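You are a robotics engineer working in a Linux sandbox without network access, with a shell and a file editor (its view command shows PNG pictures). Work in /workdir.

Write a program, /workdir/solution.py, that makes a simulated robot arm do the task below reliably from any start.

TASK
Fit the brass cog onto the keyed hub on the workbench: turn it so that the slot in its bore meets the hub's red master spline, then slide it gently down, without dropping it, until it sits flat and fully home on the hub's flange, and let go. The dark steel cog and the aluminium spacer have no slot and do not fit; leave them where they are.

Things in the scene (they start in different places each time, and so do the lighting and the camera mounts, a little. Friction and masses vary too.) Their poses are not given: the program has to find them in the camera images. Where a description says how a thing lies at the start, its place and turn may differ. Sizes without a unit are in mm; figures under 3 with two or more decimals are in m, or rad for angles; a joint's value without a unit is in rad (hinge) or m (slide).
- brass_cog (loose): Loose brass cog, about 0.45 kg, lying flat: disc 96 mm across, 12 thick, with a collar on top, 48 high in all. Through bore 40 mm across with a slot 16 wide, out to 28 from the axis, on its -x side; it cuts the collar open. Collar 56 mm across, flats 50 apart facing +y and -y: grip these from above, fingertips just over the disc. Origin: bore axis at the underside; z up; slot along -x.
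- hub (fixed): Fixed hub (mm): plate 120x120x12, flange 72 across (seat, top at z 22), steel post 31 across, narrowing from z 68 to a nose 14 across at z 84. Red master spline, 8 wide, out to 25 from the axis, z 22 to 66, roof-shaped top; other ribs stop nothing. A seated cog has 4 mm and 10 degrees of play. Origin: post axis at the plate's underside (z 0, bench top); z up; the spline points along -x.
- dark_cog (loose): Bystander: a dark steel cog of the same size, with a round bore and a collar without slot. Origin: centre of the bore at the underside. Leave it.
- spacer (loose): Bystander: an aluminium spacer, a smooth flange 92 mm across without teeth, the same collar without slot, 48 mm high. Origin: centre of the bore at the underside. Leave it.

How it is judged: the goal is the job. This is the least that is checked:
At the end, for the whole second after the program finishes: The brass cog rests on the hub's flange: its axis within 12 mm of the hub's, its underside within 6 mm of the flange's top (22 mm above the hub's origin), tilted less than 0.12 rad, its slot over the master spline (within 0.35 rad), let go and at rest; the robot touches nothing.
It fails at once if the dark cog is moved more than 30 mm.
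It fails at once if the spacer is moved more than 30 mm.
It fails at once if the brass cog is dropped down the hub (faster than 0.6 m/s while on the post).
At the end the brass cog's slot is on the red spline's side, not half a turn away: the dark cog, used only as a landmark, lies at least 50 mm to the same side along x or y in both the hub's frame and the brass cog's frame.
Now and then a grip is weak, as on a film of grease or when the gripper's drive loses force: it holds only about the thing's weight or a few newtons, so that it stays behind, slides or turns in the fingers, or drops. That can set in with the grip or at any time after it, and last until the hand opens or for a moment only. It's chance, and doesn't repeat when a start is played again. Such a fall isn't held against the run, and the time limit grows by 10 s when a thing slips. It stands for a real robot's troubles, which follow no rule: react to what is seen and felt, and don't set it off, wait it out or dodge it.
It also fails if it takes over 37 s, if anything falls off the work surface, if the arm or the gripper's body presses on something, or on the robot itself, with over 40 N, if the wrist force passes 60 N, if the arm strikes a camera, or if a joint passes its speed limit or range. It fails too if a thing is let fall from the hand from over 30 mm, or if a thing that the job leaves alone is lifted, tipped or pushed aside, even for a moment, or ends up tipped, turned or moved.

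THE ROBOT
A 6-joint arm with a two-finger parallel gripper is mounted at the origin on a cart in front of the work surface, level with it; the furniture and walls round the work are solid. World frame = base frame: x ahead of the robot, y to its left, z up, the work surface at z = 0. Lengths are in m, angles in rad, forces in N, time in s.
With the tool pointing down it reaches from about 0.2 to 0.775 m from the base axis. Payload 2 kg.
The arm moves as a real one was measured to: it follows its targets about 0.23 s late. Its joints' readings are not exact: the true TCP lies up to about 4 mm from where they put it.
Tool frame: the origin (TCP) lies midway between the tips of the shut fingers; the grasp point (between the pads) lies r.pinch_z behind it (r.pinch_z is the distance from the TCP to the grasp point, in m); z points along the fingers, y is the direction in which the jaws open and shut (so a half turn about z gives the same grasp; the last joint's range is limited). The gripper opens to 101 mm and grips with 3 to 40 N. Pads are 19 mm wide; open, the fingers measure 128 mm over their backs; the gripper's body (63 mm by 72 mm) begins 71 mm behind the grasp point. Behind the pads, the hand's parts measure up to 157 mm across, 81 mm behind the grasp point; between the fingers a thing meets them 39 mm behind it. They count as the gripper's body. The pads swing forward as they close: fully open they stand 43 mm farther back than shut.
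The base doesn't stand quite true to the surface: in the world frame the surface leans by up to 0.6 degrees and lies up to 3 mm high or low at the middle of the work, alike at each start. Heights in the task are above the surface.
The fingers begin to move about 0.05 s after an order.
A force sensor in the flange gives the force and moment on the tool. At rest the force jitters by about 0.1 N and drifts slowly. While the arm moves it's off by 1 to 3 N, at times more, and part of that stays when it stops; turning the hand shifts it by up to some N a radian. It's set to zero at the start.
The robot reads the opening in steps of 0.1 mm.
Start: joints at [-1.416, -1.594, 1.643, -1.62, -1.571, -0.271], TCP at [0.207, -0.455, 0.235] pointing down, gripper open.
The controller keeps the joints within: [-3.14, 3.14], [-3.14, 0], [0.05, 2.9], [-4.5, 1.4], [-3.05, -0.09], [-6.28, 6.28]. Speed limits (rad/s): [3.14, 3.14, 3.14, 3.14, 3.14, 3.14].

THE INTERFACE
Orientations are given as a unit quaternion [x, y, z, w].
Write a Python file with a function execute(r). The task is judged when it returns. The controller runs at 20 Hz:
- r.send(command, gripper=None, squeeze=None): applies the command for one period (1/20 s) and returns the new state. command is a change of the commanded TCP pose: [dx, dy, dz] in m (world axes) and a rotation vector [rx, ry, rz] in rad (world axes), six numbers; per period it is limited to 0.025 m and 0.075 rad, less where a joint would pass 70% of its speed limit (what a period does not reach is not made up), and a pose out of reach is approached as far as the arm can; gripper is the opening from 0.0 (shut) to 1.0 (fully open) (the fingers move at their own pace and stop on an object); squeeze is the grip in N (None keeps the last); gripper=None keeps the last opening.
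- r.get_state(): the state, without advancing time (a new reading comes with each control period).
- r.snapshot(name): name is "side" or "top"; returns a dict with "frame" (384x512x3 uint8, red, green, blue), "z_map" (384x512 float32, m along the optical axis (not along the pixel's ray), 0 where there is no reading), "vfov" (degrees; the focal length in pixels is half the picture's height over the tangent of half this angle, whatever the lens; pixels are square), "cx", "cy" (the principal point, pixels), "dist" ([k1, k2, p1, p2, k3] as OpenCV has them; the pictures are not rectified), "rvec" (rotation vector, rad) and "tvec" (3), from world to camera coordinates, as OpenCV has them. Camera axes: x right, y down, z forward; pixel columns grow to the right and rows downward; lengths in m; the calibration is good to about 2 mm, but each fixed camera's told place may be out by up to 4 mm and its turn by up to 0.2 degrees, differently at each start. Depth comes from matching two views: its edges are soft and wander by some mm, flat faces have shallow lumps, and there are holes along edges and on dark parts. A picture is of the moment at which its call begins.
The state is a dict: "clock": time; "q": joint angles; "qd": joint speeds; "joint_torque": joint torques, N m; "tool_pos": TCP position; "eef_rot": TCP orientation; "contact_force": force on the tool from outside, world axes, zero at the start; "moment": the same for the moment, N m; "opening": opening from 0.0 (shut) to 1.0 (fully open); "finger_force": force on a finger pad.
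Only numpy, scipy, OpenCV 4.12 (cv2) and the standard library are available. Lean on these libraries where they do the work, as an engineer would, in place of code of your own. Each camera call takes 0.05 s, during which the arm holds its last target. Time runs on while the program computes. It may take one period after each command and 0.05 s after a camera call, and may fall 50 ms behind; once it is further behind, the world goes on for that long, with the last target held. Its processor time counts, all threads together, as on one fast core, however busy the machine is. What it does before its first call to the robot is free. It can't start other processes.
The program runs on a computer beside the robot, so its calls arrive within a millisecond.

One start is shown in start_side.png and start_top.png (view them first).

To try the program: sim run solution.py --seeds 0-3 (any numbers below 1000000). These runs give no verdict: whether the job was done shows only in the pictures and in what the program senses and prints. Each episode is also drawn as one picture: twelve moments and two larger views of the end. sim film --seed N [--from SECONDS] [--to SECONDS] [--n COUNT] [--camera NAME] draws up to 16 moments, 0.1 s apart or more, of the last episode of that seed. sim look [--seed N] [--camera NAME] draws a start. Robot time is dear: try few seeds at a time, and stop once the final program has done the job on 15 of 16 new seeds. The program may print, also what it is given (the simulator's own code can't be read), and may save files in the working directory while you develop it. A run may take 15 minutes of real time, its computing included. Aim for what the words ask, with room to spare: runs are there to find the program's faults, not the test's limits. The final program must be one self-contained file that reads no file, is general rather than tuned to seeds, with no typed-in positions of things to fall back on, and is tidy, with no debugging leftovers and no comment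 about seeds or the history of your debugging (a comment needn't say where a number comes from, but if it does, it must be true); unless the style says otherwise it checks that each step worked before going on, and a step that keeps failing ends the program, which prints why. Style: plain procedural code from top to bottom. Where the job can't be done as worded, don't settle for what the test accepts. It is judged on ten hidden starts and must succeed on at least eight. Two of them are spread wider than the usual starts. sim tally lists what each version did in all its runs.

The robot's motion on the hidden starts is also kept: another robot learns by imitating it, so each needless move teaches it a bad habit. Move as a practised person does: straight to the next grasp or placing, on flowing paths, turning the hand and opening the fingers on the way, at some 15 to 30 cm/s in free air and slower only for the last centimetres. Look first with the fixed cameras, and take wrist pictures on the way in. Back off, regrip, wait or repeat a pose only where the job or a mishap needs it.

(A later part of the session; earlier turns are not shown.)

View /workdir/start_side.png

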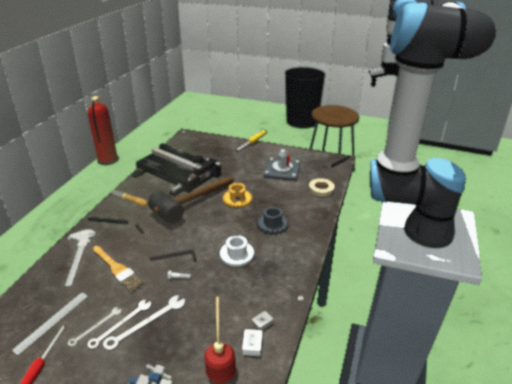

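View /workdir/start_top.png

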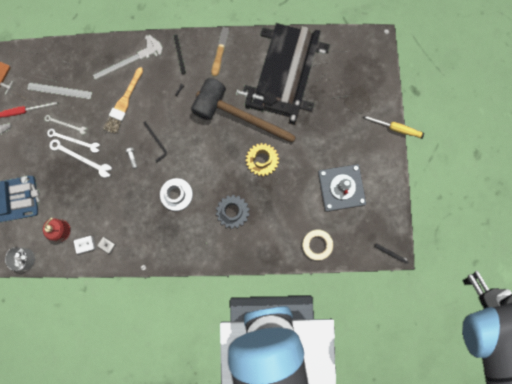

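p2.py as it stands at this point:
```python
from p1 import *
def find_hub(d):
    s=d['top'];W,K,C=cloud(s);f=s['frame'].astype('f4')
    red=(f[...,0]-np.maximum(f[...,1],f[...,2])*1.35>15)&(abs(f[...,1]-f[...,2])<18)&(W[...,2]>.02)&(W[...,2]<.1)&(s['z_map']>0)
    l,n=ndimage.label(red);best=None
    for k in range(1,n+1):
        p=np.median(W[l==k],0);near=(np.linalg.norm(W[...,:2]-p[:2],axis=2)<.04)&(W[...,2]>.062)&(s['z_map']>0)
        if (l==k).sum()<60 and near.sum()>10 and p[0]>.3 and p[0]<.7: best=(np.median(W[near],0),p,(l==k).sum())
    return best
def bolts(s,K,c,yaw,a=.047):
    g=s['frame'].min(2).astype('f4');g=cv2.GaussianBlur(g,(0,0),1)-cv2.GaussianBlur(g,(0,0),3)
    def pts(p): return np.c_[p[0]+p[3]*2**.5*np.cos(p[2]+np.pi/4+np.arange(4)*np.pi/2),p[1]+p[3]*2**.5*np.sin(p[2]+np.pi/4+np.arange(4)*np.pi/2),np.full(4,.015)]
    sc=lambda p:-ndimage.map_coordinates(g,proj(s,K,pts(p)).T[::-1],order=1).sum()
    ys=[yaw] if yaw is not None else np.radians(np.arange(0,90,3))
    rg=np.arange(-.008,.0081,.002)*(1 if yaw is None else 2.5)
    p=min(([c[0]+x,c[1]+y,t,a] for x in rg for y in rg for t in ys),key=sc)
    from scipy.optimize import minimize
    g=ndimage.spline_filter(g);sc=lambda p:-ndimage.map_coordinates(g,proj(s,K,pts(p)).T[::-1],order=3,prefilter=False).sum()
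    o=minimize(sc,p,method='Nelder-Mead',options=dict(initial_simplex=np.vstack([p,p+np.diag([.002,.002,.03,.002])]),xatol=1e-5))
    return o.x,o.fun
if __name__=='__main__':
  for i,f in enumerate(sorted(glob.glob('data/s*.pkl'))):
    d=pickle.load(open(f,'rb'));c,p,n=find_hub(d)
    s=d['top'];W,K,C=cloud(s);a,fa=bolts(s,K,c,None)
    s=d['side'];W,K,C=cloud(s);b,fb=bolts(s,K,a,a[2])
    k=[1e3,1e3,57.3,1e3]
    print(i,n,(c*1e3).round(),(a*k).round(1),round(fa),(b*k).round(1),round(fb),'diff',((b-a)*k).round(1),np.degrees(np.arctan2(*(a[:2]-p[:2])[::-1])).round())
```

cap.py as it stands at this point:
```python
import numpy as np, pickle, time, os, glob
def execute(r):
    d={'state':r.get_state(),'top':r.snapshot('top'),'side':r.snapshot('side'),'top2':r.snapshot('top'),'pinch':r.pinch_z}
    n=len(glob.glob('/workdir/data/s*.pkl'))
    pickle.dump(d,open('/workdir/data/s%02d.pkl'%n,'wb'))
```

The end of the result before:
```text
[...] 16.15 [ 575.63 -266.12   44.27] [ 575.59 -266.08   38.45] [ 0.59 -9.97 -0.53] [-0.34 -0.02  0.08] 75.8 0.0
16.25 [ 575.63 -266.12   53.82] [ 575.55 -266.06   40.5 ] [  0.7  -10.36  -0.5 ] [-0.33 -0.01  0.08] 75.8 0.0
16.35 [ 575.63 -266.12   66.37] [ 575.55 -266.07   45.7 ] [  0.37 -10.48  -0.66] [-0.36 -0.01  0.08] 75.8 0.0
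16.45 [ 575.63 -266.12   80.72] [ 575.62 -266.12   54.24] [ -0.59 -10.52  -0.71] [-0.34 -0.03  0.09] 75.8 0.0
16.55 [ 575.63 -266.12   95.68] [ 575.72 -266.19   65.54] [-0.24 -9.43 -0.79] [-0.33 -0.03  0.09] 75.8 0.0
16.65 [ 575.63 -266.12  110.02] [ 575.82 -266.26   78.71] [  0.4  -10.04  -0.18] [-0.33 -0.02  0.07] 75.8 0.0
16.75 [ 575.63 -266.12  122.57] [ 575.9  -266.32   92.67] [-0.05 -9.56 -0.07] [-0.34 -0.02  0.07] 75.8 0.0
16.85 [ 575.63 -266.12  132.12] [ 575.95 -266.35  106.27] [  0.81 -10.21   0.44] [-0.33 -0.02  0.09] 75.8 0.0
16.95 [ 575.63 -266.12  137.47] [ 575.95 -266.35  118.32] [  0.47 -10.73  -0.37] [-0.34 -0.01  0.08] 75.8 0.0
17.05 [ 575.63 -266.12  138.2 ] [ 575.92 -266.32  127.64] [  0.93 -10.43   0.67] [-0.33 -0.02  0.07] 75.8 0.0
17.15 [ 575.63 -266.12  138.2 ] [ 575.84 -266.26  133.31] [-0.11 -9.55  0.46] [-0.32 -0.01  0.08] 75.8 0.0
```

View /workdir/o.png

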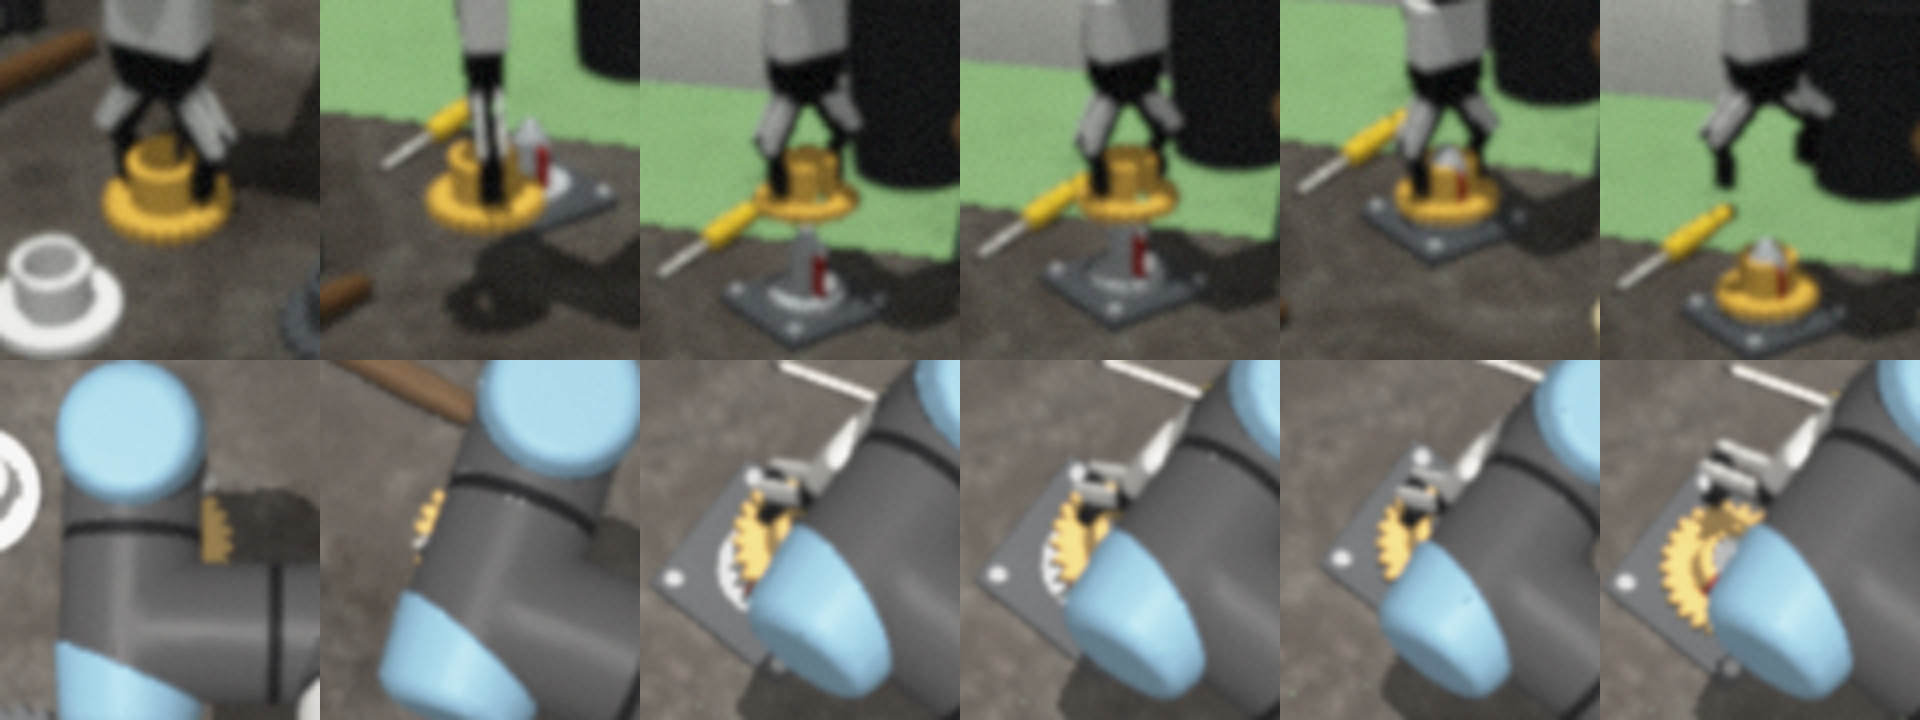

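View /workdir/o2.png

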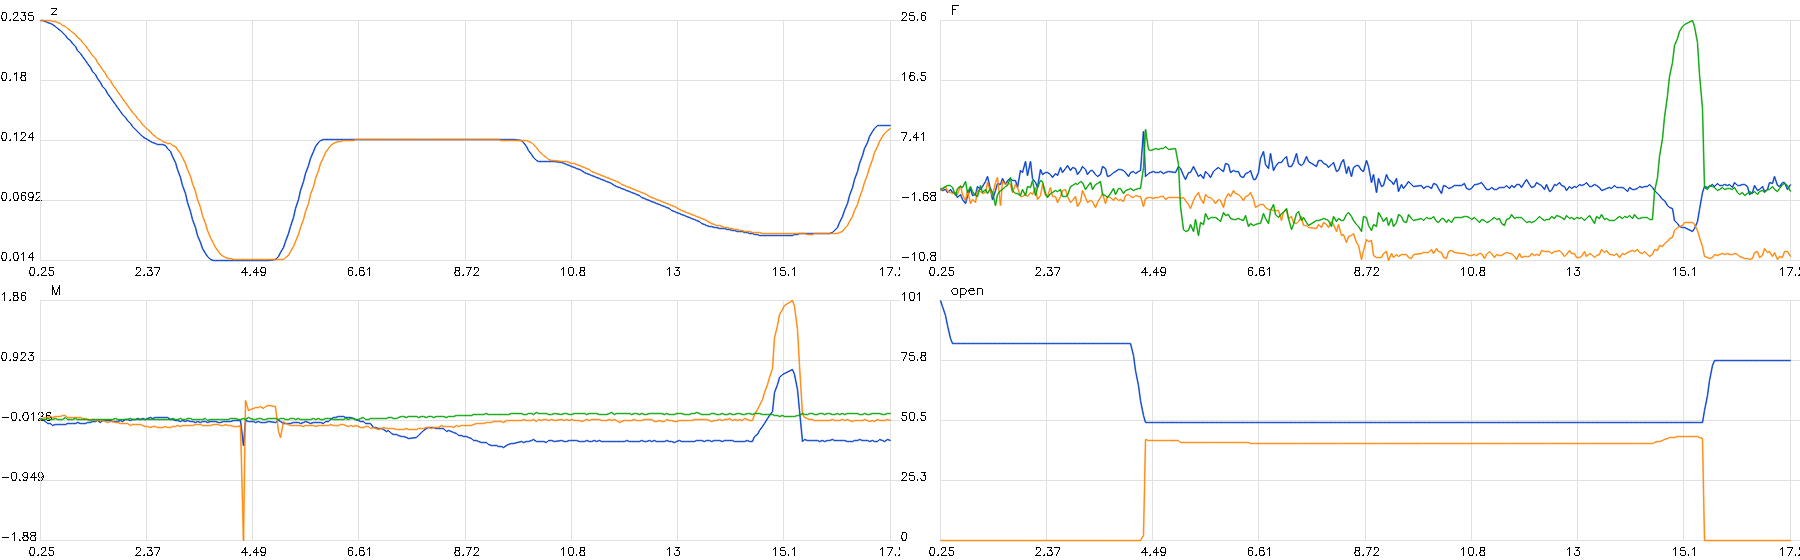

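```bash
cd /workdir; cat > solution.py <<'E'
"""Fit the brass cog onto the keyed hub.

Both fixed cameras locate the hub and the cog. The cog is gripped by its flats and turned to
the spline on the way to the hub. A look at the held cog beside the hub cancels the errors of
cameras and arm, and the wrist force then guides it down the post to the flange.

Units are m, rad, N and s. A pose is [x, y, z, tilt about x, tilt about y, yaw]; the hand's pose
has no tilt when the fingers point straight down, and its yaw is that of the tool's x axis.
"""
import cv2
import numpy as np
from scipy import ndimage
from scipy.optimize import minimize
from scipy.spatial.transform import Rotation

# The cog
DISC_RADIUS = 0.0455    # halfway up the teeth
DISC_TOP = 0.012
COLLAR_TOP = 0.048
COLLAR_RADIUS = 0.028
BORE_RADIUS = 0.020
FLATS = 0.050
SLOT_WIDTH = 0.016
TEETH = 24              # the slot points at a gap between two of them

# The hub
SEAT_TOP = 0.022
NOSE_TOP = 0.084
BOLT_RADIUS = 0.068     # four bright bolt heads in the plate's corners
BOLT_TOP = 0.015

# The robot
PERIOD = 0.05
REACH = 0.775
STROKE = 0.101
WRIST_RANGE = 6.0
OPENING = 0.82
SQUEEZE = 40.0
GRIP_HEIGHT = 0.013     # TCP over the cog's underside: the fingertips stop just over the disc
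CARRY_HEIGHT = 0.120    # cog's underside over the bench: clears the post even after a slide
TRAVEL_SPEED = 0.28
VERTICAL_SPEED = 0.18
TURN_SPEED = 1.3
BUMP_FORCE = 30.0
TOUCH_FORCE = 6.0

LEAST_CONTRAST = 12.0   # step in brass colour across the rim, averaged all the way round
LEAST_TILT = 0.09       # smaller tilts are within the noise of the fit
MOST_TILT = 0.7
ATTEMPTS = 4

X, Y, Z, TILT_X, TILT_Y, YAW = range(6)
UP = np.eye(6)[Z]


# ---------------------------------------------------------------- geometry

def wrap(angle, period=2 * np.pi):
    return (angle + period / 2) % period - period / 2


def rotation(pose):
    return Rotation.from_rotvec([pose[TILT_X], pose[TILT_Y], 0]) * Rotation.from_rotvec([0, 0, pose[YAW]])


def to_world(pose, points):
    return rotation(pose).apply(points) + pose[:3]


def raised(pose, distance):
    """The pose moved along its own axis."""
    return np.r_[to_world(pose, [0, 0, distance]), pose[3:]]


def tilt(pose):
    return np.hypot(pose[TILT_X], pose[TILT_Y])


def ring(radius, z, count=36):
    angles = np.arange(count) * 2 * np.pi / count
    return np.c_[radius * np.cos(angles), radius * np.sin(angles), np.full(count, z)]


def span(reach, step):
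    return np.arange(-reach, reach + step / 2, step)


# ---------------------------------------------------------------- cameras

def look(r, name, shift=np.zeros(3)):
    """Take a picture. The shift is where the camera sees a point less where it is taken to be."""
    view = dict(r.snapshot(name))
    focal = view["frame"].shape[0] / 2 / np.tan(np.radians(view["vfov"]) / 2)
    view["matrix"] = np.array([[focal, 0, view["cx"]], [0, focal, view["cy"]], [0, 0, 1]])
    view["turn"] = cv2.Rodrigues(view["rvec"])[0]
    view["tvec"] = view["tvec"] + view["turn"] @ shift
    view["eye"] = -view["tvec"] @ view["turn"]
    red, green, blue = cv2.split(view["frame"].astype(np.float32))
    view["brass"] = cv2.GaussianBlur(np.minimum(red, green) - blue, (0, 0), 0.7)
    view["red"] = red - green
    return view


def survey(r, shifts):
    """A picture from each camera, with the world point of every pixel (NaN without depth)."""
    views = {name: look(r, name, shift) for name, shift in shifts.items()}
    for view in views.values():
        rows, cols = np.indices(view["z_map"].shape, dtype=np.float32)
        rays = cv2.undistortPoints(np.dstack([cols, rows]).reshape(-1, 1, 2), view["matrix"], view["dist"])
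        rays = np.dstack([rays.reshape(*rows.shape, 2), np.ones_like(rows)])
        depth = np.where(view["z_map"] > 0, view["z_map"], np.nan)
        view["points"] = (rays * depth[..., None]) @ view["turn"] + view["eye"]
    return views


def project(view, points):
    pixels = cv2.projectPoints(points.reshape(-1, 3), view["rvec"], view["tvec"], view["matrix"], view["dist"])[0]
    return pixels.reshape(*points.shape[:-1], 2)


def sample(image, pixels):
    return ndimage.map_coordinates(image, [pixels[..., 1], pixels[..., 0]], order=1)


def bench_height(view, pose):
    """Height of the bench round a pose, as this camera sees it."""
    points = view["points"][::2, ::2].reshape(-1, 3)
    near = np.linalg.norm(points[:, :2] - pose[:2], axis=1) < 0.17
    heights = points[near & (abs(points[:, Z]) < 0.015), Z]
    return np.median(heights[abs(heights - np.median(heights)) < 0.006])


def best_pose(score, start, offsets):
    """Maximise a score of poses: a grid of offsets along the given axes, then a local climb."""
    axes = np.eye(6)[list(offsets)]
    grid = start + np.stack(np.meshgrid(*offsets.values()), -1).reshape(-1, len(axes)) @ axes
    best = grid[score(grid).argmax()]
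    steps = axes * [0.002, 0.002, 0.002, 0.04, 0.04, 0.04]
    simplex = np.eye(len(axes) + 1, len(axes), -1)
    climb = minimize(lambda u: -score((best + u @ steps)[None])[0], simplex[0], method="Nelder-Mead",
                     options={"initial_simplex": simplex, "xatol": 0.15, "fatol": np.inf})
    return best + climb.x @ steps


# ---------------------------------------------------------------- finding the hub

def rough_hub(top):
    """Match the hub's round profile against a height map of all that is in reach."""
    cell = 0.005
    points = top["points"].reshape(-1, 3)
    points = points[np.linalg.norm(points[:, :2], axis=1) < REACH + 0.06]
    edges = span(REACH + 0.06, cell)
    total = np.histogram2d(points[:, X], points[:, Y], [edges, edges], weights=points[:, Z])[0]
    count = np.histogram2d(points[:, X], points[:, Y], [edges, edges])[0]
    heights = total / np.maximum(count, 1)
    radius = np.hypot(*np.meshgrid(span(0.055, cell), span(0.055, cell)))
    profile = np.interp(radius, [0.007, 0.016, 0.022, 0.036, 0.040], [NOSE_TOP, 0.066, 0.025, SEAT_TOP, 0.012])
    misfit = cv2.matchTemplate(heights.astype(np.float32), profile.astype(np.float32), cv2.TM_SQDIFF)
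    corner = np.unravel_index(misfit.argmin(), misfit.shape)
    return np.r_[edges[list(corner)] + len(profile) * cell / 2, np.zeros(4)]


def fit_bolts(view, start, offsets):
    """The hub's pose from its four bolt heads; the yaw is known only up to quarter turns."""
    grey = view["frame"].min(axis=2).astype(np.float32)
    spots = cv2.GaussianBlur(grey, (0, 0), 1) - cv2.GaussianBlur(grey, (0, 0), 3)

    def brightness(poses):
        angles = poses[:, [YAW]] + np.pi / 4 + np.arange(4) * np.pi / 2
        bolts = np.dstack([BOLT_RADIUS * np.cos(angles), BOLT_RADIUS * np.sin(angles), np.full_like(angles, BOLT_TOP)])
        return sample(spots, project(view, poses[:, None, :3] + bolts)).mean(axis=1)

    return best_pose(brightness, np.r_[start[:2], bench_height(view, start), start[3:]], offsets)


def find_hub(views):
    """The hub's pose, and each camera's shift from it."""
    seen = {"top": fit_bolts(views["top"], rough_hub(views["top"]),
                             {X: span(0.008, 0.002), Y: span(0.008, 0.002), YAW: span(np.pi / 4, 0.06)})}
    seen["side"] = fit_bolts(views["side"], seen["top"], {X: span(0.024, 0.002), Y: span(0.024, 0.002)})
    spline = np.array([[-x, 0, z] for x in (0.018, 0.023) for z in np.linspace(0.030, 0.064, 8)])
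    turns = np.outer(np.arange(4) * np.pi / 2, np.eye(6)[YAW])
    redness = [sum(sample(view["red"], project(view, to_world(seen[name] + turn, spline))).mean()
                   for name, view in views.items()) for turn in turns]
    if max(redness) - np.median(redness) < 20:
        raise RuntimeError("no hub with a red spline is in sight")
    hub = (seen["top"] + seen["side"]) / 2
    return hub + turns[np.argmax(redness)], {name: (pose - hub)[:3] for name, pose in seen.items()}


# ---------------------------------------------------------------- finding the cog

def rim_contrast(view, poses):
    """For each pose, how much more brass there is just inside the disc's outline than just outside."""
    poses = np.atleast_2d(poses)
    frames = Rotation.from_rotvec(poses[:, 3:] * [1, 1, 0]).as_matrix().transpose(0, 2, 1)
    outward = ring(1, 0) @ frames
    far_side = (outward * (view["eye"] - poses[:, None, :3])).sum(axis=2, keepdims=True) < DISC_RADIUS
    outline = project(view, poses[:, None, :3] + DISC_RADIUS * outward + DISC_TOP * far_side * frames[:, [Z]])
    normal = (np.roll(outline, -1, axis=1) - np.roll(outline, 1, axis=1))[..., ::-1] * [-1, 1]
    normal /= np.linalg.norm(normal, axis=2, keepdims=True)
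    return (sample(view["brass"], outline - normal) - sample(view["brass"], outline + normal)).mean(axis=1)


def fit_rim(views, start, offsets):
    """The cog's pose from its outline. What the views leave open stays near the start."""
    def score(poses):
        stray = np.linalg.norm((poses - start) * [1, 1, 1, 0.03, 0.03, 0], axis=1)
        return sum(rim_contrast(view, poses) for view in views) - 100 * stray

    return best_pose(score, start, offsets)


def rough_cog(top):
    """The place with the most brass colour well above the bench."""
    points = top["points"]
    tall = (top["brass"] > 45) & (points[..., Z] > 0.028) & (points[..., Z] < 0.17)
    tall &= np.linalg.norm(points[..., :2], axis=2) < REACH
    density = cv2.GaussianBlur(top["brass"] * tall, (0, 0), 8)
    rows, cols = np.indices(tall.shape)
    row, col = np.unravel_index(density.argmax(), tall.shape)
    collar = tall & (np.hypot(rows - row, cols - col) < 20)
    if collar.sum() < 20:
        raise RuntimeError("the brass cog is not in sight")
    return np.r_[points[collar].mean(axis=0) - [0, 0, 0.036], np.zeros(3)]


def cog_section(z):
    """Outlines of the cog's cross section at a height."""
    def open_circle(radius):
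        angles = np.linspace(-1, 1, 41) * (np.pi - np.arcsin(SLOT_WIDTH / 2 / radius))
        return np.c_[radius * np.cos(angles), np.clip(radius * np.sin(angles), -FLATS / 2, FLATS / 2), np.full(41, z)]

    bore, collar = open_circle(BORE_RADIUS), open_circle(COLLAR_RADIUS)
    if z > DISC_TOP + 1e-6:
        return [np.r_[collar, bore[::-1]]]
    return [ring(DISC_RADIUS, z), np.r_[bore, collar[[-1, 0]]]]


def slot_misfit(view, pose, yaws):
    """For each yaw, how badly a drawing of the cog explains the colour and depth round the collar."""
    size, zoom, layer = 44, 4, 0.003
    sections = [cog_section(z) for z in np.arange(0, COLLAR_TOP + layer / 2, layer)]
    corner = project(view, to_world(pose, [0, 0, COLLAR_TOP / 2])).astype(int) - size // 2
    window = np.s_[corner[1]:corner[1] + size, corner[0]:corner[0] + size]
    colour = view["frame"][window].astype(float)
    height = view["points"][window] @ rotation(pose).apply([0, 0, 1])
    border = project(view, to_world(pose, np.r_[ring(0.033, DISC_TOP), ring(0.033, COLLAR_TOP)])) - corner
    inside = cv2.fillConvexPoly(np.zeros((size, size)), cv2.convexHull(border.round().astype(np.int32)), 1) > 0

    def residual(measured, mask, drawings, blur):
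        small = [cv2.resize(d.astype(np.float32), (size, size), interpolation=cv2.INTER_AREA) for d in drawings]
        terms = np.column_stack([cv2.GaussianBlur(s, (0, 0), blur)[mask] for s in small] + [np.ones(mask.sum())])
        weights = np.linalg.lstsq(terms, measured[mask], rcond=None)[0]
        return np.log(np.square(terms @ weights - measured[mask]).sum())

    misfits = []
    for yaw in yaws:
        unit = project(view, to_world(np.r_[pose[:YAW], yaw], 0.01 * np.eye(4, 3, -1)))
        origin, axes = (unit[0] - corner + 0.5) * zoom - 0.5, (unit[1:] - unit[0]) / 0.01 * zoom
        levels = np.zeros((size * zoom, size * zoom), np.uint8)
        for level, outlines in enumerate(sections, 1):
            cv2.fillPoly(levels, [(16 * (origin + o @ axes)).astype(np.int32) for o in outlines], level, shift=4)
        faces = (levels == round(DISC_TOP / layer) + 1) | (levels == len(sections))
        misfits.append(residual(colour, inside, [faces, levels == 0], 0.7)
                       + residual(height, inside & np.isfinite(height), [levels], 1.3))
    return np.array(misfits)


def find_cog(views, fallen):
    """The cog's pose. It lies flat on the bench unless it has fallen."""
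    cog = rough_cog(views["top"])
    if fallen:
        cog = fit_fallen_cog(views, cog)
    on_bench = not fallen or (tilt(cog) < LEAST_TILT and cog[Z] < 0.008)
    seen = {}
    for name in ("top", "side"):
        if on_bench:
            cog = np.r_[cog[:2], bench_height(views[name], cog), np.zeros(3)]
        reach = 0.024 if on_bench else 0.004
        cog = seen[name] = fit_rim([views[name]], cog, {X: span(reach, 0.003), Y: span(reach, 0.003)})
    if rim_contrast(views["top"], seen["top"])[0] < LEAST_CONTRAST:
        raise RuntimeError("the brass cog's outline cannot be made out")

    teeth = sample(views["top"]["brass"], project(views["top"], to_world(seen["top"], ring(DISC_RADIUS, 0.009, 360))))
    yaws = (np.pi - np.angle(np.fft.rfft(teeth)[TEETH]) + 2 * np.pi * np.arange(TEETH)) / TEETH
    misfit = sum(slot_misfit(view, seen[name], yaws) for name, view in views.items())
    return np.r_[(seen["top"] + seen["side"])[:YAW] / 2, yaws[misfit.argmin()]]


def fit_fallen_cog(views, rough):
    """Height and tilt of a cog that may lean on something, if it can still be gripped from above."""
    def contrast(pose):
        return sum(rim_contrast(view, pose)[0] for view in views.values())

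    leans = [np.zeros(3), *ring(0.25, 0, 6), *ring(0.55, 0, 10)]
    places = {X: span(0.016, 0.004), Y: span(0.016, 0.004), Z: span(0.024, 0.006)}
    cog = max((fit_rim(views.values(), np.r_[rough[:3], lean], places) for lean in leans), key=contrast)
    cog = fit_rim(views.values(), cog, {X: [0], Y: [0], Z: [0], TILT_X: span(0.1, 0.05), TILT_Y: span(0.1, 0.05)})
    height = views["top"]["points"] @ rotation(cog).apply([0, 0, 1])
    collar, disc = (np.nanmedian(sample(height, project(views["top"], to_world(cog, circle))))
                    for circle in (ring(0.024, COLLAR_TOP), ring(0.040, DISC_TOP)))
    if tilt(cog) > MOST_TILT or not collar - disc > 0.010:
        raise RuntimeError("the cog has fallen over, and its collar cannot be gripped from above")
    return cog


def cog_near(r, shifts, expected):
    """The cog's pose if the cameras see it close to the expected one, past the arm; else None."""
    views = {name: look(r, name, shift) for name, shift in shifts.items()}
    cog = fit_rim(views.values(), expected, {X: span(0.009, 0.003), Y: span(0.009, 0.003), Z: span(0.009, 0.003)})
    cog = fit_rim(views.values(), cog, {X: [0], Y: [0], Z: [0], TILT_X: [0], TILT_Y: [0]})
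    if rim_contrast(views["side"], cog)[0] > LEAST_CONTRAST and is_at(cog, expected):
        return np.r_[cog[:2], expected[2:]]
    return None


def is_at(cog, expected):
    error = cog - expected
    return np.hypot(error[X], error[Y]) < 0.010 and abs(error[Z]) < 0.005 and tilt(error) < LEAST_TILT


# ---------------------------------------------------------------- moving
# `hand` is the commanded pose throughout; step() keeps it up to date.

def step(r, hand, pose, gripper=None):
    turn = (rotation(pose) * rotation(hand).inv()).as_rotvec()
    state = r.send(np.r_[pose[:3] - hand[:3], turn], gripper=gripper, squeeze=SQUEEZE)
    hand[:] = pose
    return state


def holding(state):
    return FLATS - 0.005 < state["opening"] * STROKE < 2 * COLLAR_RADIUS + 0.005


def move(r, hand, legs, gripper=None, loaded=False):
    """Flow through legs of (pose, speed), rounding the corners. Returns what went wrong, or None."""
    poses, times = [hand.copy()], [0.0]
    for pose, speed in legs:
        change = pose - poses[-1]
        times.append(times[-1] + max(np.linalg.norm(change[:3]) / speed, np.linalg.norm(change[3:]) / TURN_SPEED))
        poses.append(pose)
    blend = np.hanning(13)[1:-1]
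    margin = (len(blend) - 1) * PERIOD
    clock = np.arange(PERIOD - margin, times[-1] + margin + PERIOD, PERIOD)
    path = np.column_stack([np.convolve(np.interp(clock, times, axis), blend / blend.sum(), "valid")
                            for axis in np.transpose(poses)])
    for pose in path:
        state = step(r, hand, pose, gripper)
        if loaded and not holding(state):
            return "the cog slipped out of the fingers"
        if np.linalg.norm(state["contact_force"]) > BUMP_FORCE:
            for _ in range(4):
                step(r, hand, hand + np.r_[np.clip(state["tool_pos"] - hand[:3], -0.014, 0.014), np.zeros(3)])
            return "the hand bumped into something"
    return None


def turned_to(r, hand, pose, period):
    """The pose with the nearest equivalent yaw that keeps the last joint within its range."""
    turn = wrap(pose[YAW] - hand[YAW], period)
    wrist = r.get_state()["q"][5] + np.arctan2(pose[Y], pose[X]) - np.arctan2(hand[Y], hand[X]) - turn
    if abs(wrist) > WRIST_RANGE:
        turn += np.sign(wrist) * period
    return np.r_[pose[:YAW], hand[YAW] + turn]


def carry(r, hand, goal):
    """Lift the held cog clear and bring it level over a goal pose of the hand."""
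    height = max(CARRY_HEIGHT + GRIP_HEIGHT, hand[Z] + 0.02)
    above = np.r_[goal[:2], CARRY_HEIGHT + GRIP_HEIGHT, 0, 0, goal[YAW]]
    return move(r, hand, [(raised(hand, height - hand[Z]), VERTICAL_SPEED), (above, TRAVEL_SPEED)], loaded=True)


def lower(r, hand, goal):
    """Lower the held cog to a goal pose of the hand, giving way sideways, until it bears on something.

    Returns how far above the goal the hand came to rest.
    """
    goal = goal.copy()
    post = NOSE_TOP - SEAT_TOP
    state = r.get_state()
    unloaded = [state["contact_force"]]
    pressing = 0
    for _ in range(round(7 / PERIOD)):
        height = state["tool_pos"][Z] - goal[Z]
        if not holding(state) or height < -0.006:
            break
        force = state["contact_force"] - np.median(unloaded[-5:], axis=0)
        if height > post + 0.003 and force[Z] < TOUCH_FORCE:
            unloaded.append(state["contact_force"])
        sideways = np.linalg.norm(force[:2])
        if sideways > 3 and height < post:
            goal[:2] += force[:2] / sideways * min(0.00005 * sideways, 0.0006)
        pressing = pressing + 1 if force[Z] > TOUCH_FORCE else 0
        if pressing > 15 or (pressing and height < 0.005 and sideways < force[Z] / 2):
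            break
        pose = hand + np.clip((goal - hand) / 2, -1, 1).clip(*np.outer([-1, 1], [0.003] * 3 + [0.03] * 3))
        speed = np.interp(hand[Z] - goal[Z], [0.002, 0.008, post, post + 0.025], [0.010, 0.032, 0.032, 0.10])
        pose[Z] = state["tool_pos"][Z] - 0.001 if pressing else hand[Z] - speed * PERIOD
        state = step(r, hand, pose)
    step(r, hand, np.r_[hand[:2], state["tool_pos"][Z], hand[3:]])
    return height


# ---------------------------------------------------------------- the steps of the job
# Each returns what went wrong, or None.

def pick(r, hand, cog):
    grip = turned_to(r, hand, raised(cog, GRIP_HEIGHT), np.pi)
    above = raised(grip, 0.085)
    if np.linalg.norm(hand[:2] - grip[:2]) < 0.03:
        above = raised(grip, np.clip(hand[Z] - grip[Z], 0.04, 0.085))
    trouble = move(r, hand, [(above, TRAVEL_SPEED), (grip, VERTICAL_SPEED)], gripper=OPENING)
    if trouble:
        return trouble
    opening = np.inf
    for _ in range(round(1.5 / PERIOD)):
        state = step(r, hand, grip, gripper=0.0)
        if state["finger_force"] > SQUEEZE / 2 and abs(state["opening"] - opening) * STROKE < 0.0003:
            break
        opening = state["opening"]
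    if abs(state["opening"] * STROKE - FLATS) > 0.0025:
        return "the fingers did not close square on the flats"
    if state["finger_force"] < SQUEEZE / 2:
        return "the grip is weak"
    return None


def aim(r, hand, shifts, seat):
    """Look at the held cog. Returns the hand pose that puts it on the seat, or None if it is not seen."""
    tool = r.get_state()["tool_pos"]
    views = {name: look(r, name, shift + r.get_state()["tool_pos"] - tool) for name, shift in shifts.items()}
    expected = raised(np.r_[tool, hand[3:]], -GRIP_HEIGHT)
    cog = fit_rim(views.values(), expected,
                  {X: span(0.012, 0.004), Y: span(0.012, 0.004), Z: span(0.016, 0.004) - 0.012})
    leaning = fit_rim(views.values(), cog, {X: [0], Y: [0], Z: [0], TILT_X: span(0.3, 0.1), TILT_Y: span(0.3, 0.1)})
    if tilt(leaning) > LEAST_TILT:
        cog = leaning
    if rim_contrast(views["side"], cog)[0] < LEAST_CONTRAST:
        return None
    level = np.r_[-cog[3:YAW], 0]
    return np.r_[seat[:3] + Rotation.from_rotvec(level).apply(tool - cog[:3]), hand[3:] + level]


def fit_on(r, hand, shifts, cog, seat):
    over_seat = turned_to(r, hand, np.r_[seat[:YAW], hand[YAW] + seat[YAW] - cog[YAW]], 2 * np.pi)
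    for _ in range(2):
        trouble = carry(r, hand, over_seat)
        if trouble:
            return trouble
        goal = aim(r, hand, shifts, seat)
        if goal is None:
            return "the cog is not seen in the hand"
        height = lower(r, hand, goal)
        if not holding(r.get_state()):
            return "the cog slipped out of the fingers"
        if height > 0.005:      # stopped early: the cog either is caught or has slid down in the fingers
            goal = aim(r, hand, shifts, seat)
            height = np.inf if goal is None else r.get_state()["tool_pos"][Z] - goal[Z]
        if height <= 0.005:
            return None
    return "the cog does not go down the post"


def put_back(r, hand, spot):
    """Set the held cog down on the bench, where it can be gripped afresh."""
    goal = np.r_[spot[:3], 0, 0, hand[YAW]] + GRIP_HEIGHT * UP
    if carry(r, hand, goal) is None:
        lower(r, hand, goal)


def let_go(r, hand):
    """Open the fingers and draw them back until they are over the collar."""
    state = r.get_state()
    for _ in range(round(1 / PERIOD)):
        if state["opening"] * STROKE > 2 * COLLAR_RADIUS:
            break
        state = step(r, hand, hand, gripper=OPENING)
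    if hand[Z] < CARRY_HEIGHT - 0.03:
        move(r, hand, [(raised(hand, 0.06), VERTICAL_SPEED)], gripper=OPENING)


def stand_aside(r, hand):
    """Swing the arm away from the side camera until it no longer hides what was under the hand."""
    bearing = np.arctan2(hand[Y], hand[X]) - 0.55
    aside = np.r_[0.5 * np.cos(bearing), 0.5 * np.sin(bearing), 0.2, 0, 0, hand[YAW]]
    clear = raised(hand, max(0.14 - hand[Z], 0))
    move(r, hand, [(clear, VERTICAL_SPEED), (aside, TRAVEL_SPEED)], gripper=OPENING)


def do_job(r):
    state = r.get_state()
    hand = np.r_[state["tool_pos"], 0, 0, Rotation.from_quat(state["eef_rot"]).as_euler("xyz")[2]]
    views = survey(r, {"top": np.zeros(3), "side": np.zeros(3)})
    hub, shifts = find_hub(views)
    seat = raised(hub, SEAT_TOP)
    cog = spot = find_cog(views, fallen=False)

    for _ in range(ATTEMPTS):
        trouble = pick(r, hand, cog)
        gripped = trouble is None
        if gripped:
            trouble = fit_on(r, hand, shifts, cog, seat)
            if trouble and holding(r.get_state()):
                put_back(r, hand, spot)
        if trouble:
            print("Mishap:", trouble)
        let_go(r, hand)

        if np.linalg.norm(hand[:2] - seat[:2]) < 0.03 and cog_near(r, shifts, seat) is not None:
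            return
        stayed = np.linalg.norm(hand[:2] - cog[:2]) < 0.05 and abs(wrap(hand[YAW] - cog[YAW], np.pi)) < 0.3
        cog = cog_near(r, shifts, cog) if stayed else None
        if cog is None:
            stand_aside(r, hand)
            cog = find_cog(survey(r, shifts), fallen=True)
            if is_at(cog, seat):
                return
    raise RuntimeError(f"{trouble or 'the cog is not home'} (after {ATTEMPTS} attempts)")


def execute(r):
    try:
        do_job(r)
        print("Done: the brass cog is seated on the hub.")
    except RuntimeError as reason:
        print("Stopped:", reason)
E
cat > t1.py <<'E'
import glob,pickle,time,types,numpy as np,solution as S
np.set_printoptions(suppress=True,precision=1,linewidth=200)
K=np.array([1e3]*3+[57.3]*3)
for f in sorted(glob.glob('data/s*.pkl')):
    d=pickle.load(open(f,'rb'));r=types.SimpleNamespace(snapshot=d.get);t=time.process_time()
    v=S.survey(r,{'top':np.zeros(3),'side':np.zeros(3)});hub,sh=S.find_hub(v);c=S.find_cog(v,False);t1=time.process_time()
    v2=S.survey(r,sh);c2=S.fit_fallen_cog(v2,S.rough_cog(v2['top']));t2=time.process_time()
    print(hub*K,sh['side']*2e3,c*K,(c2-c)[:5]*K[:5],np.array([S.rim_contrast(x,c2)[0] for x in v2.values()]),'%.2f %.2f'%(t1-t,t2-t1))
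log,snaps,info=pickle.load(open('data/e576.pkl','rb'))
def R(i): return types.SimpleNamespace(snapshot=lambda n:snaps[i][1 if n=='side' else 3],get_state=lambda:snaps[i][0])
hub,sh=S.find_hub(S.survey(R(0),{'top':np.zeros(3),'side':np.zeros(3)}));seat=S.raised(hub,.022);print(seat*K)
for i in range(1,6):
    t=time.process_time();g=S.aim(R(i),np.zeros(6),sh,seat);print(i,snaps[i][0]['clock'],snaps[i][2]['clock'],g*K,time.process_time()-t)
print(S.cog_near(R(6),sh,seat)*K)
print([ (l[0]['q'][[0,5]].round(2),round(l[2],2)) for l in log[::60]])
E
export OMP_NUM_THREADS=1 OPENBLAS_NUM_THREADS=1; python3 t1.py
```

```text
[ 575.8 -265.6    0.4    0.     0.   -39. ] [-2.3 -4.9 -8.9] [533.3 127.8  -0.7   0.    0.   79.5] [ 0.4 -1.3 -2.   3.2  1. ] [41.  37.2] 0.14 0.48
[ 584.5 -136.7    2.6    0.     0.    36.7] [ 2.  -8.   2.3] [448.  182.5   1.9   0.    0.  171.5] [-0.5  1.3  2.   4.7  0.2] [33.7 33.1] 0.13 0.47
[ 590.9 -195.7    1.5    0.     0.   -32.7] [ 3.5 -1.  -6.6] [618.7 172.8   1.1   0.    0.   66.8] [ 0.6 -1.4 -1.8  0.9 -0.2] [40.3 39.9] 0.13 0.46
[ 617.3 -287.     1.8    0.     0.   -17.3] [ 2.8 -2.7  4.7] [548.4 178.4  -0.2   0.    0.  171.1] [-0.8  2.2  1.9  6.1  2.3] [45.7 49.2] 0.12 0.49
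[ 495.6 -187.6   -2.5    0.     0.   -33.8] [  9.4 -11.6  -3. ] [493.8   2.8  -2.9   0.    0.  105.6] [ 0.3 -0.2  1.   5.1  0.2] [44.7 41.1] 0.12 0.46
[ 598.5 -217.7    4.1    0.     0.   -10.5] [-1.8 -0.1  2. ] [538.  -21.5   3.8   0.    0.  336.4] [-0.2  0.4 -0.9  5.5  1.9] [40.5 37.9] 0.12 0.48
[ 534.1 -213.2    6.2    0.     0.    23.4] [ 1.2 -6.9  3.4] [520.6  31.9   4.2   0.    0.  268.5] [-0.9  2.8  2.5  5.   1.4] [43.6 37.3] 0.12 0.47
[ 592.7 -130.3    1.4    0.     0.    21.6] [  1.3  -2.2 -11.3] [541.  204.4   1.    0.    0.  223.7] [  0.7  -2.3   7.9  -8.  -11.3] [44.3 38.2] 0.12 0.48
Traceback (most recent call last):
  File "/workdir/t1.py", line 7, in <module>
    v2=S.survey(r,sh);c2=S.fit_fallen_cog(v2,S.rough_cog(v2['top']));t2=time.process_time()
                         ~~~~~~~~~~~~~~~~^^^^^^^^^^^^^^^^^^^^^^^^^^^
  File "/workdir/solution.py", line 304, in fit_fallen_cog
    raise RuntimeError("the cog has fallen over, and its collar cannot be gripped from above")
RuntimeError: the cog has fallen over, and its collar cannot be gripped from above
```

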